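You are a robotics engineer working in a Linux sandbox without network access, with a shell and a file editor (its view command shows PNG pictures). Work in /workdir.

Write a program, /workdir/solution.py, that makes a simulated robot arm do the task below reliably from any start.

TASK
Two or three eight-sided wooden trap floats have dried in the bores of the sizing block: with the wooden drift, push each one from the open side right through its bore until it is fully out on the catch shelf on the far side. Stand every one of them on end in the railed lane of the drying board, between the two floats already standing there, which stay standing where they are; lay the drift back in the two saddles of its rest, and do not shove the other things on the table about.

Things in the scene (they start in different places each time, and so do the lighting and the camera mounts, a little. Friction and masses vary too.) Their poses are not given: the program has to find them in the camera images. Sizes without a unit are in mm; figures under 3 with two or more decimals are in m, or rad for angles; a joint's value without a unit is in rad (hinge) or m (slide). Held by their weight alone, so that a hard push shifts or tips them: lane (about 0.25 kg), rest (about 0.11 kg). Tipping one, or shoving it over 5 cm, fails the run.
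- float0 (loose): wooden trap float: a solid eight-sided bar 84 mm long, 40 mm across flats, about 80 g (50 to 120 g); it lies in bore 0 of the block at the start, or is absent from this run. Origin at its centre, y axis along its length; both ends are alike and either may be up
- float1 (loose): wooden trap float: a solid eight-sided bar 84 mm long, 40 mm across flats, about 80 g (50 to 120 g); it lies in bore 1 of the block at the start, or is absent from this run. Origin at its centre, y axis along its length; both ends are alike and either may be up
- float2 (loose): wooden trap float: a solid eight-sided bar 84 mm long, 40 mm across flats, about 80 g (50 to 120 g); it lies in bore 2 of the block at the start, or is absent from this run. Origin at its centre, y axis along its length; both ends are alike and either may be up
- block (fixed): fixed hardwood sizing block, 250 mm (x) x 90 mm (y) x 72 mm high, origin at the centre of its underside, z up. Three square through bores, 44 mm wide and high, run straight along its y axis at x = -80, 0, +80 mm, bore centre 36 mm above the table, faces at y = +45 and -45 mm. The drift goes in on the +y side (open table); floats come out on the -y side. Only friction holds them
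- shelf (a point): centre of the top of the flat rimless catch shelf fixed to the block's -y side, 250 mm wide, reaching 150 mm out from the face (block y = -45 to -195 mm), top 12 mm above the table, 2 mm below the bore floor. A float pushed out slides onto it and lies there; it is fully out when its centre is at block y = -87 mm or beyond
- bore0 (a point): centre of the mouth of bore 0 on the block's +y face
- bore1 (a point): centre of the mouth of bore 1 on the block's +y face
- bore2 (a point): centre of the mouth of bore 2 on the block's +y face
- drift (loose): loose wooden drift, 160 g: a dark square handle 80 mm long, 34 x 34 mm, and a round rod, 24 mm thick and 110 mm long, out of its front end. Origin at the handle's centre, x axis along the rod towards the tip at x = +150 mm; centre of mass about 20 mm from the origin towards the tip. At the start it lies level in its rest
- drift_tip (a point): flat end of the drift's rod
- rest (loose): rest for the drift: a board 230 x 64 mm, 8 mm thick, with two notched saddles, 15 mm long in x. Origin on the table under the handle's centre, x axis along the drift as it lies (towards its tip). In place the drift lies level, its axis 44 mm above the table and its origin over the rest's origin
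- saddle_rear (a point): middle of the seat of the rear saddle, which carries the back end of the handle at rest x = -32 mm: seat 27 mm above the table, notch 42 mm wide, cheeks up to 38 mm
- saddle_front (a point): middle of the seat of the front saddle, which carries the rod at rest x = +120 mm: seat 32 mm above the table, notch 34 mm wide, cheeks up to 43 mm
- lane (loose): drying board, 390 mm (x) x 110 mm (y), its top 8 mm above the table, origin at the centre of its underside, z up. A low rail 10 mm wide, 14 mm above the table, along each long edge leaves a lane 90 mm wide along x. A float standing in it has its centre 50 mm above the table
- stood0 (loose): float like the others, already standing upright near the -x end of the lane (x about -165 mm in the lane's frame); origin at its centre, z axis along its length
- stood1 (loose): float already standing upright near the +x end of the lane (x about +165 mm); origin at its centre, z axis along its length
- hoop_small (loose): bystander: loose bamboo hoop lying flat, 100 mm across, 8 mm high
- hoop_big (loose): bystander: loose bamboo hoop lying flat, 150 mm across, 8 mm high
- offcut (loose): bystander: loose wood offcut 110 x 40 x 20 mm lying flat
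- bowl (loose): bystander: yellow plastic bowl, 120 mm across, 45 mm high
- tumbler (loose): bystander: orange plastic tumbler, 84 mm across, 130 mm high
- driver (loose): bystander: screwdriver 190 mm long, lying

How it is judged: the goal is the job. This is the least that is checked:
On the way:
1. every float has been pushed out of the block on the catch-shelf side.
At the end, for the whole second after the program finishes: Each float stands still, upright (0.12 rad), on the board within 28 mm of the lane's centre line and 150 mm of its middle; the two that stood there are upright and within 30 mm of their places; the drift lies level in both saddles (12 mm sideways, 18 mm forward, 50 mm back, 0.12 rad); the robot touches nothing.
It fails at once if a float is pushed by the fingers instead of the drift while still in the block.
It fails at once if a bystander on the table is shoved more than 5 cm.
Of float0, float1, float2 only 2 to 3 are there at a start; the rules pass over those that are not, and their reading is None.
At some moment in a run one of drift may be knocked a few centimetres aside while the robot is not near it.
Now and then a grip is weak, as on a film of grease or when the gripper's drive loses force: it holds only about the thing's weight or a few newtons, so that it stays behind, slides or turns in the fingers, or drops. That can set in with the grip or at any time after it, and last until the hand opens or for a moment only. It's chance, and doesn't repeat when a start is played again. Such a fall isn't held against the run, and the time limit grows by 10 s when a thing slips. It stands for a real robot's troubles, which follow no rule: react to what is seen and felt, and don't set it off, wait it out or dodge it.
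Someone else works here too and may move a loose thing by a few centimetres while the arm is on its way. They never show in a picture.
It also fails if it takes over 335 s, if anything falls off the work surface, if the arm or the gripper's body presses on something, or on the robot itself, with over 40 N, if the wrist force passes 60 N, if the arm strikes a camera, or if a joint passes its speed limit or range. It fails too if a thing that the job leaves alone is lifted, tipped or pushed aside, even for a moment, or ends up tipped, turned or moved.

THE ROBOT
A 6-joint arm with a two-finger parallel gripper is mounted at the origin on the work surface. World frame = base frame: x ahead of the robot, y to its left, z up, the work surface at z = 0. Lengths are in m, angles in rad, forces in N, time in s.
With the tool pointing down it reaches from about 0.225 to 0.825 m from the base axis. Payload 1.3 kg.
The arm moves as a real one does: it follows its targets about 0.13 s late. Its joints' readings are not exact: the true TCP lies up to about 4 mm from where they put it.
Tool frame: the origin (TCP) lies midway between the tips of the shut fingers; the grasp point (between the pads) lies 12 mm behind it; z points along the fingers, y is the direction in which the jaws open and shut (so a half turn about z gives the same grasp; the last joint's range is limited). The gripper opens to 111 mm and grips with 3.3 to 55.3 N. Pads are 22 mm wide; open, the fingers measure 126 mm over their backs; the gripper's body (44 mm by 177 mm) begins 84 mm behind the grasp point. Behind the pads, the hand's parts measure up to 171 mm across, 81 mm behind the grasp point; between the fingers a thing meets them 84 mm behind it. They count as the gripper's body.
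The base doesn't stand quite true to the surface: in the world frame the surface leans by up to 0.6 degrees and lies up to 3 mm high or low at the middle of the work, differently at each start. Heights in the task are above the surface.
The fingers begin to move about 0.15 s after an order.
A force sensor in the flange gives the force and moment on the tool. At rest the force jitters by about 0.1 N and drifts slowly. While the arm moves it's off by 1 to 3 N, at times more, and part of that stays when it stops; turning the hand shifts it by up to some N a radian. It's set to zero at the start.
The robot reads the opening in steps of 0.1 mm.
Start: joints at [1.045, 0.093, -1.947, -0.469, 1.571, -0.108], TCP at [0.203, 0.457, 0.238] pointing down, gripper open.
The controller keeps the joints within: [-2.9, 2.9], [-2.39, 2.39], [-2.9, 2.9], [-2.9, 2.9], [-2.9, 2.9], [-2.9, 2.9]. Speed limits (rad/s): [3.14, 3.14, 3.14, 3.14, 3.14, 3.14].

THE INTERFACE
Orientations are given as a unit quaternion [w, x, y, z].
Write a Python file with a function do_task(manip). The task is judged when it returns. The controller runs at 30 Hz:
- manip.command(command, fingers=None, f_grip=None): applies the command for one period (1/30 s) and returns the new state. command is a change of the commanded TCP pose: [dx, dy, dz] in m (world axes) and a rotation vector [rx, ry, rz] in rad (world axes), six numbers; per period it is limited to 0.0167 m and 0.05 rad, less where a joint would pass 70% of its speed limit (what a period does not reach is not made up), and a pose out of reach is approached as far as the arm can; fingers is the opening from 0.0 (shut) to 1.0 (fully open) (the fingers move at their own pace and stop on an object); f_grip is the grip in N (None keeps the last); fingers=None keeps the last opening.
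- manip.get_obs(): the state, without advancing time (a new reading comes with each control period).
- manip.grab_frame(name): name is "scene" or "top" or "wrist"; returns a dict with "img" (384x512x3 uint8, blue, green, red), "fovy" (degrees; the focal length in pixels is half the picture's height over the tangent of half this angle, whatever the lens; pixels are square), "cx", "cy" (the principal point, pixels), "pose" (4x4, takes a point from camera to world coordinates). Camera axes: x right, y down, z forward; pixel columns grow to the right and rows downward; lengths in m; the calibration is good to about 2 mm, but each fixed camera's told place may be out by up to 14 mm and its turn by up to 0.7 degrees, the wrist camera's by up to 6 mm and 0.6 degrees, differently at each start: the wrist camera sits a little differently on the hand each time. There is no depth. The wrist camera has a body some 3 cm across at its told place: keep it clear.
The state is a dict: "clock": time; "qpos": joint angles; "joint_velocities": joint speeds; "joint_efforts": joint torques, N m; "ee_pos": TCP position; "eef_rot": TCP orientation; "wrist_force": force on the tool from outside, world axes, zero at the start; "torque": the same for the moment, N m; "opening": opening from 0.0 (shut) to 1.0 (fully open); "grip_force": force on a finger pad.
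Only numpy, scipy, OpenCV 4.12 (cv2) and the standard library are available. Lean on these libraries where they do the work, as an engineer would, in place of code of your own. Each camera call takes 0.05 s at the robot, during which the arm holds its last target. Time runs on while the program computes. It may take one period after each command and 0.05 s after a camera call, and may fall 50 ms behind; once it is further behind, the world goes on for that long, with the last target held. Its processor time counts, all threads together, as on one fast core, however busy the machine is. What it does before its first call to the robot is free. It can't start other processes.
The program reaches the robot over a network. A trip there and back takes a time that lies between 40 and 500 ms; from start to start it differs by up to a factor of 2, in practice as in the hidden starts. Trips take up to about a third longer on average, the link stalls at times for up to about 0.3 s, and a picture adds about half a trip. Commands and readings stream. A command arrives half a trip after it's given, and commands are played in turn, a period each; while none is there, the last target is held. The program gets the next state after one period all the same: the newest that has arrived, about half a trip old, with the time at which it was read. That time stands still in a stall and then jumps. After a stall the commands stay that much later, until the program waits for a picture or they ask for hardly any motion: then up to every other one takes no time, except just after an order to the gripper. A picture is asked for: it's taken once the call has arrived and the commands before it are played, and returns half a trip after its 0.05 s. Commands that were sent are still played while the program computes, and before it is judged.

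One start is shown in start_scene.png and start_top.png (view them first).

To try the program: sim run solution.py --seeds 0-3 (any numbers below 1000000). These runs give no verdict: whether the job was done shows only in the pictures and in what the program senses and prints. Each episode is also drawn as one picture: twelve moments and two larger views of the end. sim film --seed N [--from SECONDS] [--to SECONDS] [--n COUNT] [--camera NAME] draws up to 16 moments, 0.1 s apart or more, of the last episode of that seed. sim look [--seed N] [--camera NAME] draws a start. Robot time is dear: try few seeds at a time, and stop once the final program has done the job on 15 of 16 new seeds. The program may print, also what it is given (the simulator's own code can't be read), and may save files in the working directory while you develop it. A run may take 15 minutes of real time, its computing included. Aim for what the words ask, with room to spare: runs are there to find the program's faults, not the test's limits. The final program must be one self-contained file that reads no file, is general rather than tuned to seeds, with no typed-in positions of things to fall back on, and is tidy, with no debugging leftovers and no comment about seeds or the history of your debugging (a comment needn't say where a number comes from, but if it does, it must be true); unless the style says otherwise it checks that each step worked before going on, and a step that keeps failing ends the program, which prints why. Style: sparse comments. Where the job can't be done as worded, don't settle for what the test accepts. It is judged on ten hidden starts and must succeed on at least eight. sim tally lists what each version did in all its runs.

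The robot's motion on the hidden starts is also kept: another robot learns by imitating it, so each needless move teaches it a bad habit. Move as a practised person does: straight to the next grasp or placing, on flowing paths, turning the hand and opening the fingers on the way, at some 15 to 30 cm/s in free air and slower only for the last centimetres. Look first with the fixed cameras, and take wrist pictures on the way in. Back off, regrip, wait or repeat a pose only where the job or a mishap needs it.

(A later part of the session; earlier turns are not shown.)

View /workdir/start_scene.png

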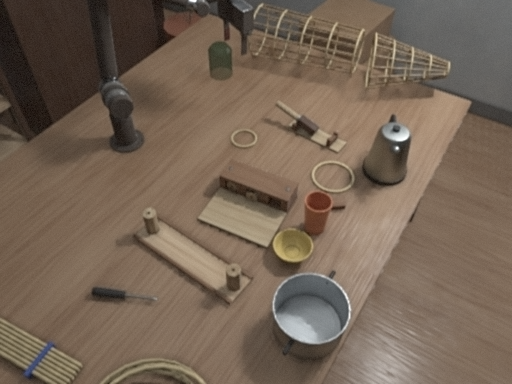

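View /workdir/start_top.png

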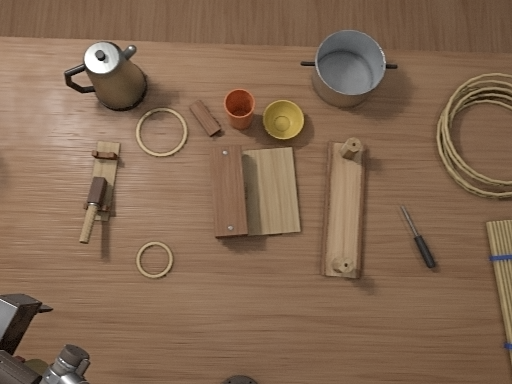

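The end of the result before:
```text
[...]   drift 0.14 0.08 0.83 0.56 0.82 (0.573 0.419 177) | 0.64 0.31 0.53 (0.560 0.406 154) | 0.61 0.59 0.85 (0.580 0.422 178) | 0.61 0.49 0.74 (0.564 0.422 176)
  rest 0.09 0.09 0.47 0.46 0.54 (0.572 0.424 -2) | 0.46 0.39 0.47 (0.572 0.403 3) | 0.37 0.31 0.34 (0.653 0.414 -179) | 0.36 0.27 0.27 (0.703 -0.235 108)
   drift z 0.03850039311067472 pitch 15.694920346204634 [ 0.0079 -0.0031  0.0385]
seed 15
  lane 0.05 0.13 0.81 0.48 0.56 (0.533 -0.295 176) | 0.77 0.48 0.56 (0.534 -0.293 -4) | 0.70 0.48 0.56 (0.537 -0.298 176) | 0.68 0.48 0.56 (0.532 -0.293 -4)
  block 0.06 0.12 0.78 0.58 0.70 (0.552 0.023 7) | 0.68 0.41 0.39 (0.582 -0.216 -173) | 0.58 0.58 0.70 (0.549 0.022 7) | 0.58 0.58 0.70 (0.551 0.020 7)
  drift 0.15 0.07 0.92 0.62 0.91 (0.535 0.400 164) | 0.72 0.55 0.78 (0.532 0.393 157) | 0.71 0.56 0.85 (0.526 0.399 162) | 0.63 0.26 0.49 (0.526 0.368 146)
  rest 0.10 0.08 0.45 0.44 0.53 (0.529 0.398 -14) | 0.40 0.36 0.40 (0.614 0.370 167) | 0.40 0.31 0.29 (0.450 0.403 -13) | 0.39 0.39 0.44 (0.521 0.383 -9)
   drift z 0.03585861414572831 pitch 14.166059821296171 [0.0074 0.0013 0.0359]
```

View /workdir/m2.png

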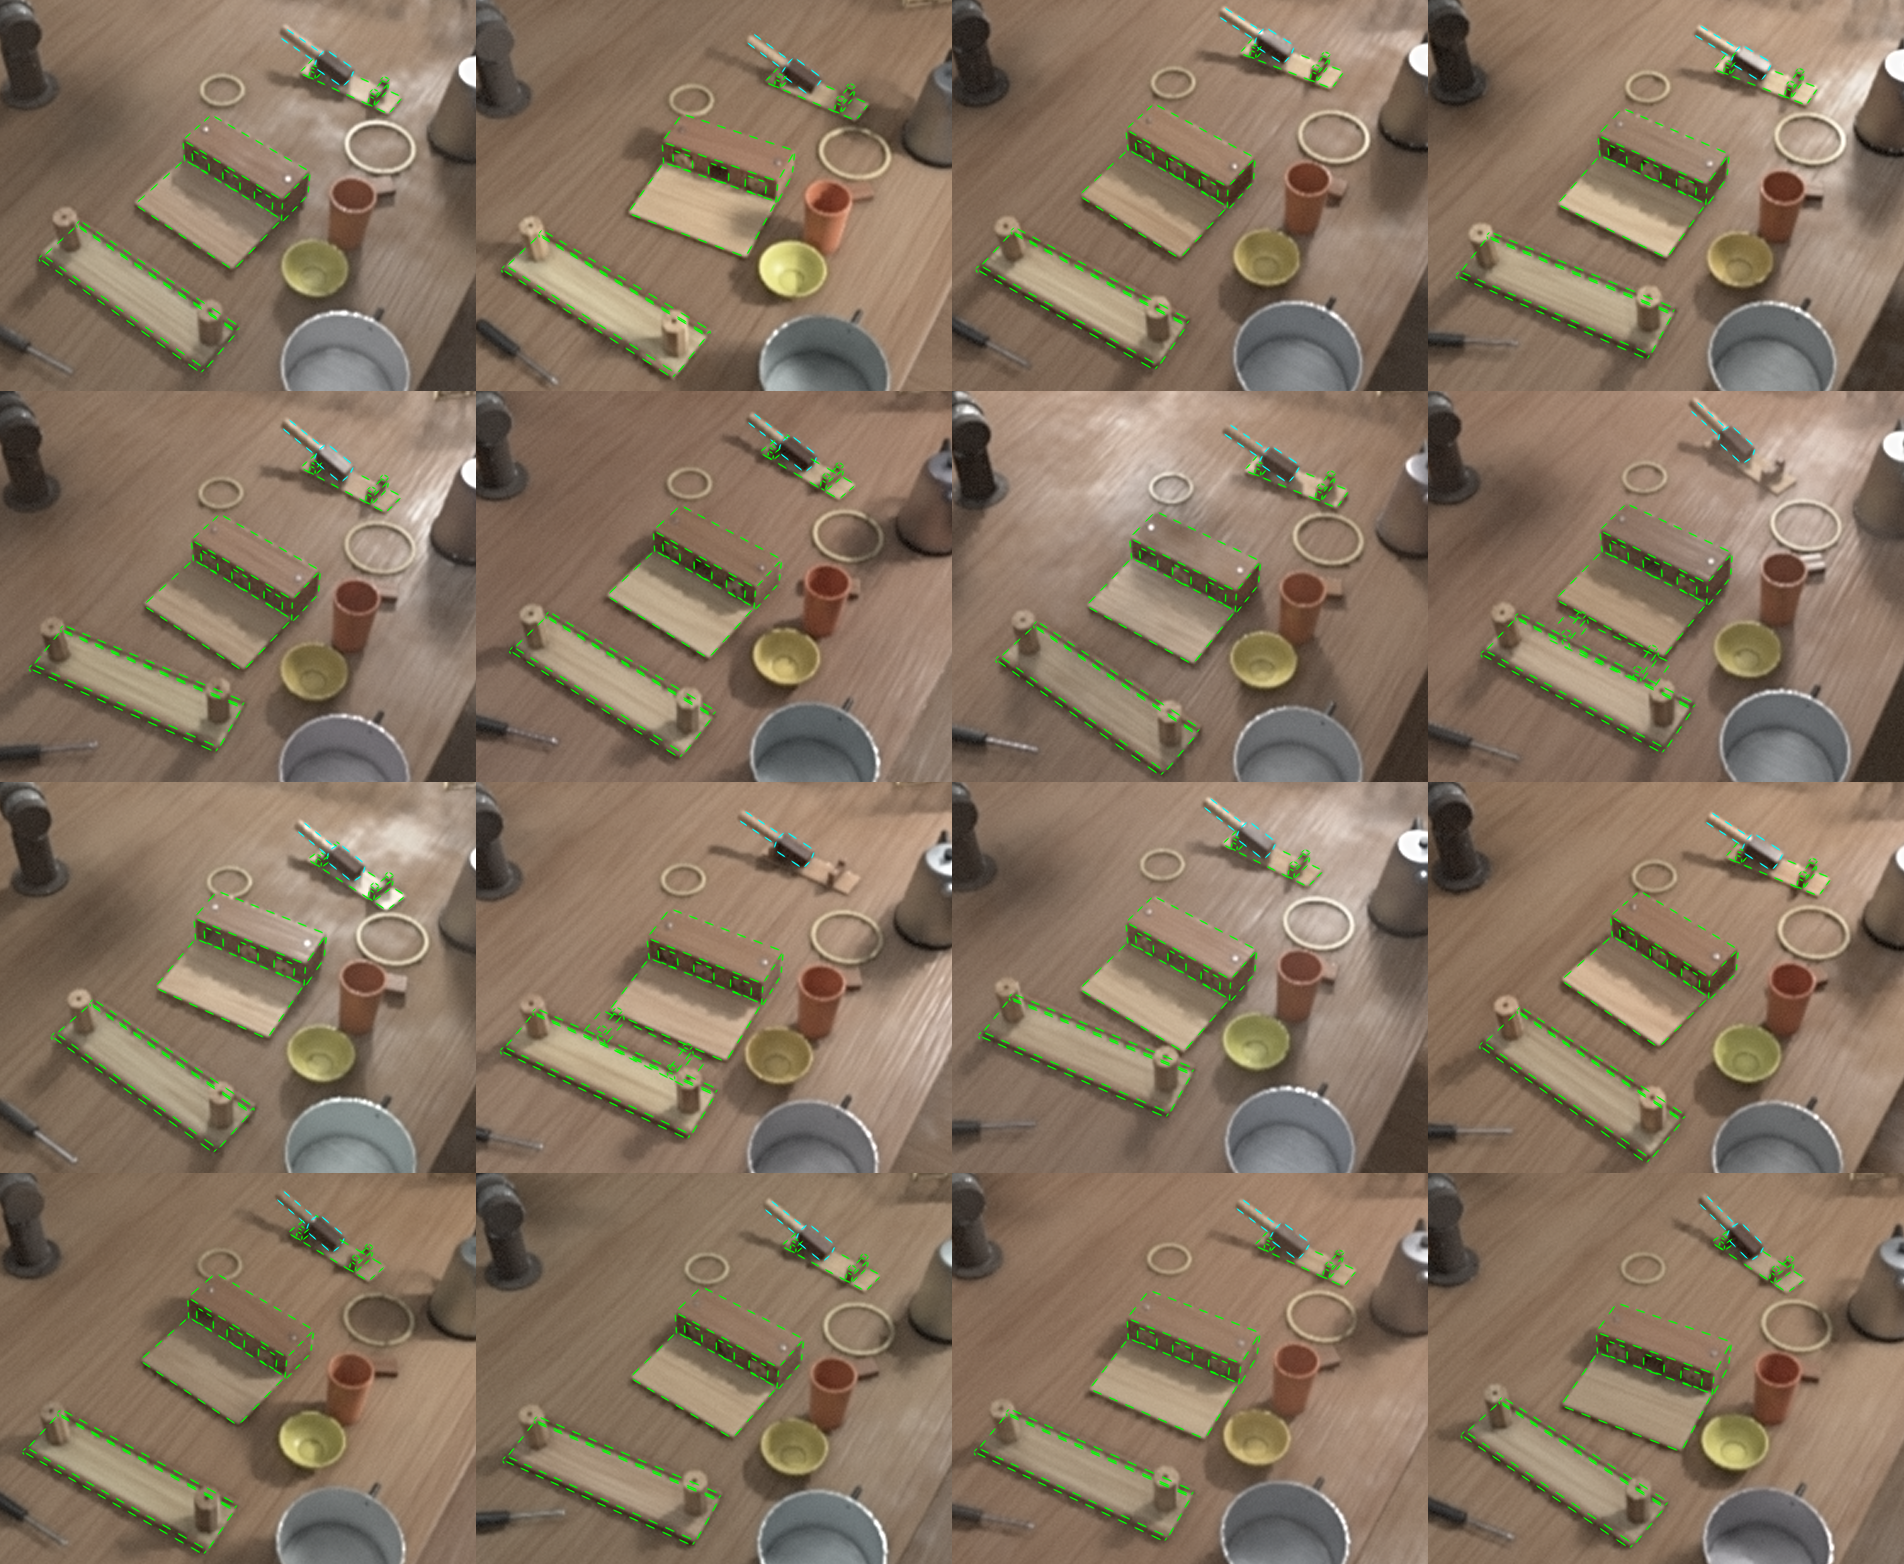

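```bash
cd /workdir; cat > dist.py <<'E'
from dbg import *
exec(build())
from scipy.optimize import least_squares
def chains(img):
    g=cv2.cvtColor(img,cv2.COLOR_BGR2GRAY)
    return cv2.createLineSegmentDetector().detect(g)[0][:,0]
def line(pic,a,b,R=5):
    a,b=np.array(a,float),np.array(b,float); t=unit(b-a); n=np.array([t[1],-t[0]])
    s=np.arange(0,np.linalg.norm(b-a),8); px=a+s[:,None]*t
    c=World.edge_profiles(pic,px,np.tile(4*t,(len(s),1)),np.tile(n,(len(s),1)),R)
    k=c[:,1:-1].argmax(1)+1; i=np.arange(len(s)); l,m,r=c[i,k-1],c[i,k],c[i,k+1]
    p=px+n*(k-R+((r-l)/(4*m-2*l-2*r)).clip(-.5,.5))[:,None]
    xy=(p-pic.centre)/pic.focal
    def f(x):
        u=xy.copy()
        for _ in range(4): u=xy/(1+x[0]*(u**2).sum(1,keepdims=True))
        return (u@n-x[1]-x[2]*(u@t))*pic.focal
    r=least_squares(f,[0,(xy@n).mean(),0],loss='cauchy',f_scale=.3)
    return round(r.x[0],3),round(np.median(abs(r.fun)),2),round(np.mean(abs(r.fun)<.6),2)
for s in range(10):
    d=load(s)
    for cam,pts in (('top',[(1.06,.6),(1.06,-.6)]),('scene',None)):
        pic=Picture(cam,d[cam],d['obs']); L=chains(d[cam]['img']); ln=np.hypot(L[:,0]-L[:,2],L[:,1]-L[:,3])
        if cam=='top':
            ok=(L[:,1]<80)&(L[:,3]<80)&(abs(L[:,1]-L[:,3])<.08*ln)
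            l=L[ok][ln[ok].argmax()]; f=lambda x:l[1]+(x-l[0])*(l[3]-l[1])/(l[2]-l[0]); print(s,cam,line(pic,(5,f(5)),(505,f(505)),7),end=' ')
        else:
            ang=np.degrees(np.arctan2(L[:,3]-L[:,1],L[:,2]-L[:,0]))%180
            ok=(L[:,0]<200)&(L[:,1]<200)&(abs(ang-143)<8)
            l=L[ok][ln[ok].argmax()]; f=lambda x:l[1]+(x-l[0])*(l[3]-l[1])/(l[2]-l[0]); print(cam,line(pic,(5,f(5)),(200,f(200)),5),end=' ')
            ok=(L[:,0]>330)&(L[:,1]>90)&(abs(ang-116)<6)
            l=L[ok][ln[ok].argmax()]; f=lambda y:l[0]+(y-l[1])*(l[2]-l[0])/(l[3]-l[1]); print(cam,line(pic,(f(110),110),(f(378),378),5))
log,fr=pickle.load(open('data/p1.pkl','rb'))
W=[Picture(n,f,o) for n,f,o in fr if n=='wrist']
print(line(W[8],(5,311),(505,292),5),line(W[8],(5,43),(490,31),4),line(W[5],(60,97),(380,95),4),line(W[7],(80,67),(350,67),4))
E
python3 dist.py
```

```text
0 top (np.float64(0.0), np.float64(0.09), np.float64(0.76)) scene (np.float64(-0.007), np.float64(0.12), np.float64(0.77)) scene (np.float64(0.01), np.float64(0.21), np.float64(0.84))
1 top (np.float64(0.003), np.float64(0.1), np.float64(0.59)) scene (np.float64(-0.053), np.float64(0.1), np.float64(0.9)) scene (np.float64(-0.011), np.float64(0.08), np.float64(0.82))
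2 top (np.float64(0.096), np.float64(1.26), np.float64(0.32)) scene (np.float64(-0.009), np.float64(0.16), np.float64(0.9)) scene (np.float64(0.036), np.float64(0.21), np.float64(0.92))
3 top (np.float64(0.003), np.float64(0.08), np.float64(0.95)) scene (np.float64(0.036), np.float64(0.15), np.float64(0.9)) scene (np.float64(0.051), np.float64(0.21), np.float64(0.87))
4 top (np.float64(-0.082), np.float64(3.22), np.float64(0.25)) scene (np.float64(-0.013), np.float64(0.1), np.float64(0.9)) scene (np.float64(0.042), np.float64(0.19), np.float64(0.84))
5 top (np.float64(-0.154), np.float64(1.92), np.float64(0.27)) scene (np.float64(-0.04), np.float64(0.13), np.float64(0.9)) scene (np.float64(-0.039), np.float64(0.16), np.float64(0.74))
6 top (np.float64(-0.002), np.float64(0.09), np.float64(0.84)) scene (np.float64(-0.023), np.float64(0.09), np.float64(0.81)) scene (np.float64(0.003), np.float64(0.15), np.float64(0.76))
7 top (np.float64(0.136), np.float64(2.96), np.float64(0.19)) scene (np.float64(-0.002), np.float64(0.13), np.float64(0.84)) scene (np.float64(0.008), np.float64(0.17), np.float64(0.78))
8 top (np.float64(-0.001), np.float64(0.07), np.float64(0.89)) scene (np.float64(-0.008), np.float64(0.09), np.float64(0.9)) scene (np.float64(-0.014), np.float64(0.23), np.float64(0.72))
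9 top (np.float64(0.001), np.float64(0.26), np.float64(0.81)) scene (np.float64(-0.025), np.float64(0.13), np.float64(0.9)) scene (np.float64(0.021), np.float64(0.13), np.float64(0.82))
(np.float64(0.058), np.float64(0.99), np.float64(0.41)) (np.float64(0.0), np.float64(0.2), np.float64(0.66)) (np.float64(-0.032), np.float64(0.37), np.float64(0.61)) (np.float64(0.003), np.float64(0.07), np.float64(1.0))
```

```bash
cd /workdir; cat > ed.py <<'E'
def sub(f,a,b):
    f='/workdir/src/'+{'a':'a_geom','b':'b_vision','c':'c_search','d':'d_arm','e':'e_task'}[f]+'.py'
    s=open(f).read(); assert s.count(a)==1,(f,s.count(a),a); open(f,'w').write(s.replace(a,b))
E
python3 - <<'E'
from ed import sub
sub('a','DISTORTION = {"top": 0., "scene": 0., "wrist": 0.}\n','')
sub('b',"""        xy = points[..., :2] / np.maximum(points[..., 2:], .01)
        r2 = np.minimum((xy ** 2).sum(-1, keepdims=True), 1)
        return self.centre + self.focal * xy * (1 + DISTORTION[self.camera] * r2)
""","""        return self.centre + self.focal * points[..., :2] / np.maximum(points[..., 2:], .01)
""")
E
cat > fing.py <<'E'
from dbg import *
exec(build())
from scipy.optimize import least_squares
g=np.array([8, 11, 2.5, 6, 9, 0, 8, 11, -2, -55.]); g0=g.copy()
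D=[load(s) for s in range(16)]; P=[Picture('wrist',d['wrist'],d['obs']) for d in D]
def setg(g):
    for s in (-1,1): FINGERS[s]=finger_shape(s,g)
for it in range(4):
    setg(g); obs=[]; out=[]; X0=[]
    for d,p in zip(D,P):
        w=World([Picture('top',d['top'],d['obs'])]); q=w.fit('hand',[p])
        px,sp,n,J=w.edge_pieces('hand',p); c=w.edge_profiles(p,px,sp,n,4)
        k=(c[:,1:-1]*np.exp(-np.arange(-3,4)**2/12)).argmax(1)+1; i=np.arange(len(k)); l,m,r=c[i,k-1],c[i,k],c[i,k+1]
        obs.append((px+n*(k-4+((r-l)/(4*m-2*l-2*r)).clip(-.5,.5))[:,None],n,saturate(m)))
        E=inv(CAMERA_MOUNT)@w.local['wrist']; X0.append(np.r_[E[:3,3],rotvec(E[:3,:3])]/spread(3,.3))
        out.append(draw(w,p,d['wrist']['img'],z=1.8,crop=(220,384,0,512)))
        if it==3: print(round(q,2),X0[-1]*np.r_[3,3,3,.3,.3,.3])
    cache={}
    def res(x):
        key=x[:10].tobytes()
        if key not in cache: cache[key]={s:finger_shape(s,x[:10]) for s in (-1,1)}
        R=[(x[:10]-g0)/np.r_[3,3,1,1,2,.5,3,1,2,4],x[10:]]
        for (pt,n,wt),p,e in zip(obs,P,x[10:].reshape(-1,6)*spread(3,.3)):
            V=inv(CAMERA_MOUNT@pose(e[:3],turn(e[3:])))
            Ed=p.project(np.vstack([apply(V@at(y=s*p.jaw),facing_edges(sh,apply(inv(V@at(y=s*p.jaw)),[0,0,0]))[:,:2]) for s,sh in cache[key].items()]))
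            t=Ed[:,1]-Ed[:,0]; L=np.linalg.norm(t,axis=1); t=t/L[:,None]; nn=t[:,::-1]*[1,-1]
            rel=pt[:,None]-Ed[None,:,0]; dn=(rel*nn).sum(2); dt=(rel*t).sum(2)
            cost=abs(dn)+np.maximum(0,np.maximum(-dt,dt-L))+20*(1-abs(n@nn.T))
            r=dn[np.arange(len(pt)),cost.argmin(1)]
            R.append(wt*np.arcsinh(r/.5)*.8)
        return np.concatenate(R)
    r=least_squares(res,np.r_[g,np.ravel(X0)],max_nfev=8,diff_step=None); g=r.x[:10]; print(g,r.cost,r.x[10:].reshape(-1,6).mean(0),r.x[10:].reshape(-1,6).std(0))
cv2.imwrite('m.png',grid(out[:10],2))
E
time python3 fing.py
```

View /workdir/m.png

```text
[ 10.1372  10.4932   2.7293   6.1112  10.616   -0.8013   9.2455  10.6627  -1.6469 -52.1156] 170.59238510034848 [-0.0966 -0.1867  0.5152  0.0806 -0.0308 -0.0005] [0.7357 0.8083 0.8103 0.3307 0.6172 0.715 ]
[ 10.8061  11.8358   2.7528   6.0731   9.9135  -0.8491   9.819   10.5518  -1.6463 -51.4142] 135.6940979735436 [-0.1255 -0.0732  0.5784  0.2035 -0.1055  0.4224] [0.7398 0.7006 0.8482 0.4645 0.6547 0.7262]
[ 10.8142  11.9131   2.6824   6.1129   9.8269  -0.8369   9.9045  10.44    -1.716  -51.4522] 144.41984350082296 [-0.1039 -0.0579  0.5773  0.2588 -0.132   0.5177] [0.7318 0.7067 0.8575 0.4043 0.6322 0.6807]
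0.67 [-2.6101 -2.5474  2.0571  0.1305  0.1802  0.4521]
0.7 [ 3.0337 -1.6938  1.5183  0.0795  0.1581  0.2469]
0.6 [-0.8947 -3.0166 -0.6932  0.0877 -0.2225 -0.0695]
0.61 [-0.7759  0.6173  3.7535  0.1217  0.0693  0.2684]
0.65 [-0.4517  2.9418 -2.6981  0.013  -0.0406  0.3962]
0.66 [-1.5426  5.0596 -0.0813 -0.1473 -0.1754 -0.0542]
0.65 [-2.6385 -0.2554  5.0331  0.1795  0.1168  0.2533]
0.7 [ 1.1395  0.4377  2.2702  0.1729 -0.0094  0.3632]
0.67 [ 1.5679 -0.8155  1.8326  0.1143 -0.0892 -0.1435]
0.63 [-2.7454  0.1158  2.6032 -0.099  -0.1076  0.1195]
0.69 [ 2.7518 -1.7362 -2.3331  0.0673  0.1846  0.3119]
0.63 [-1.6139 -2.927  -2.1004  0.1466 -0.3141  0.0001]
0.68 [-0.3089  1.5505  5.3155  0.0206  0.0885  0.0444]
0.65 [-3.1568 -0.4012  3.6984 -0.1151 -0.2361 -0.0512]
0.65 [-1.9106 -1.9441  1.5168  0.0137  0.0126  0.1783]
0.66 [4.266  0.911  5.0992 0.1711 0.1754 0.1035]
[ 10.8281  11.9631   2.6744   6.1195   9.8241  -0.8384   9.9358  10.3468  -1.7443 -51.4864] 140.26873642533394 [-0.1008 -0.0764  0.5749  0.2151 -0.1387  0.5247] [0.7344 0.7075 0.8595 0.3918 0.6164 0.6794]

real	0m32.299s
user	0m46.179s
sys	0m0.259s
```

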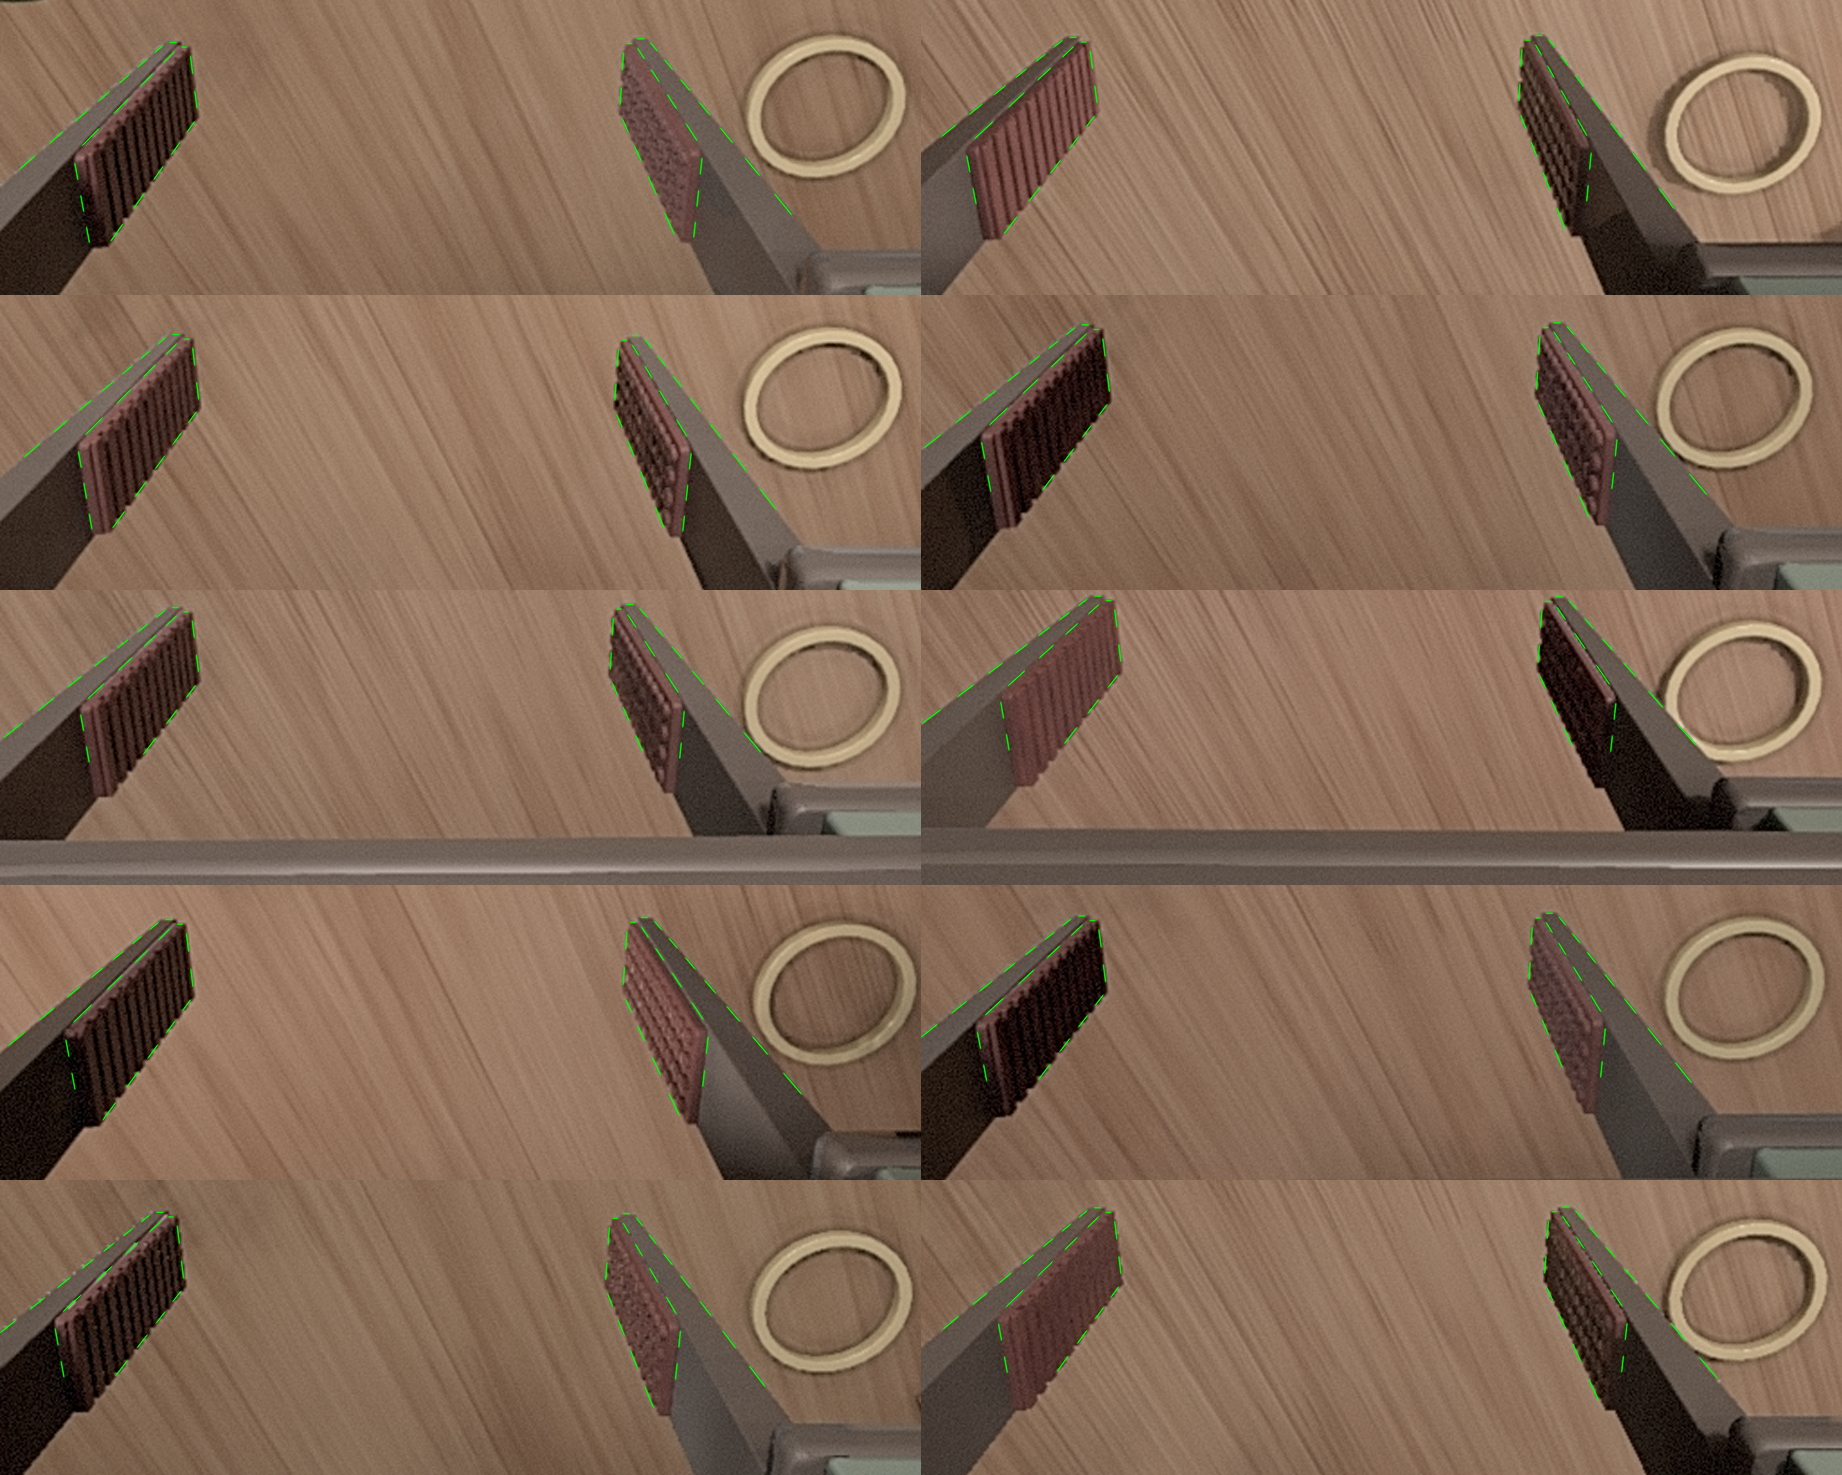

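```bash
cd /workdir; python3 - <<'E'
from ed import sub
sub('a',"g=(8, 11, 2.5, 6, 9, 0, 8, 11, -2, -55)","g=(10.8,11.9,2.7,6.1,9.8,-.8,9.9,10.4,-1.7,-51.5)")
sub('a',"box((-g[6], g[6]), (0, g[2] * side), [g[8]]), box((-g[7], g[7]), (0, g[2] * side), [g[9]])","box((-g[6], g[6]), (.5*side, g[2] * side), [g[8]]), box((-g[7], g[7]), (.5*side, g[2] * side), [g[9]])")
E
sed -i 's/^g=np.array(\[.*\]);/g=np.array([10.8,11.9,3.2,6.6,10.3,-.8,9.9,10.4,-1.7,-51.5]);/; s/range(4)/range(2)/' fing.py; python3 fing.py
cat > t2.py <<'E'
from dbg import *
exec(build())
out=[]
for s in range(16):
    d=load(s); P=[Picture(n,d[n],d['obs']) for n in('top','scene')]
    w=World(P)
    ov=Overhead(w,P[:1],(.52,.03),(.42,.68),.005)
    for n,sh,post,yaws,piece,sg in [('lane',LANE,[at()],np.arange(0,180,3),.05,spread((20,20,0),(0,0,3))),('block',BLOCK,[at()],np.arange(0,360,4),.045,spread((20,20,0),(0,0,3)))]:
        c=ov.search(sh,post,yaws*DEG,4,piece)
        sv=w.save(); res=[]
        for sc,T in c:
            w.restore(sv); w.put(n,'table',T,sg,sh); q=w.fit(n,P); res.append((q+TONE_WEIGHT*w.tone(n,P),q,sc,w.local[n],w.save()))
        w.restore(max(res,key=lambda r:r[0])[-1])
    x,z=np.meshgrid(np.linspace(-.13,.13,460),np.linspace(.08,0,140))
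    a=w.read(apply(w.pose('block'),np.dstack([x,x*0-.045,z])),P[1],d['scene']['img'])
    b=w.read(apply(w.pose('block'),np.dstack([x,z*1.75-.07,x*0+.06])),P[0],d['top']['img'])
    out.append(np.vstack([b,np.clip(a*1.8,0,255).astype(np.uint8)]))
cv2.imwrite('m.png',grid(out,4))
E
python3 t2.py
```

View /workdir/m.png

```text
[ 11.3302  11.7857   3.1893   6.3038  10.6177  -1.2736  10.0071  10.467   -1.0588 -51.2325] 134.70317558368757 [-0.0308 -0.2163  0.2722  0.2308 -0.2182  0.5852] [0.7436 0.7211 0.8688 0.4143 0.5986 0.6894]
[ 11.3854  11.8451   3.1728   6.2659  10.5794  -1.305   10.0225  10.4255  -0.9927 -51.2127] 135.31289841986128 [-0.0433 -0.2201  0.2923  0.2478 -0.1727  0.6014] [0.7382 0.7213 0.8671 0.4026 0.6207 0.6898]
```

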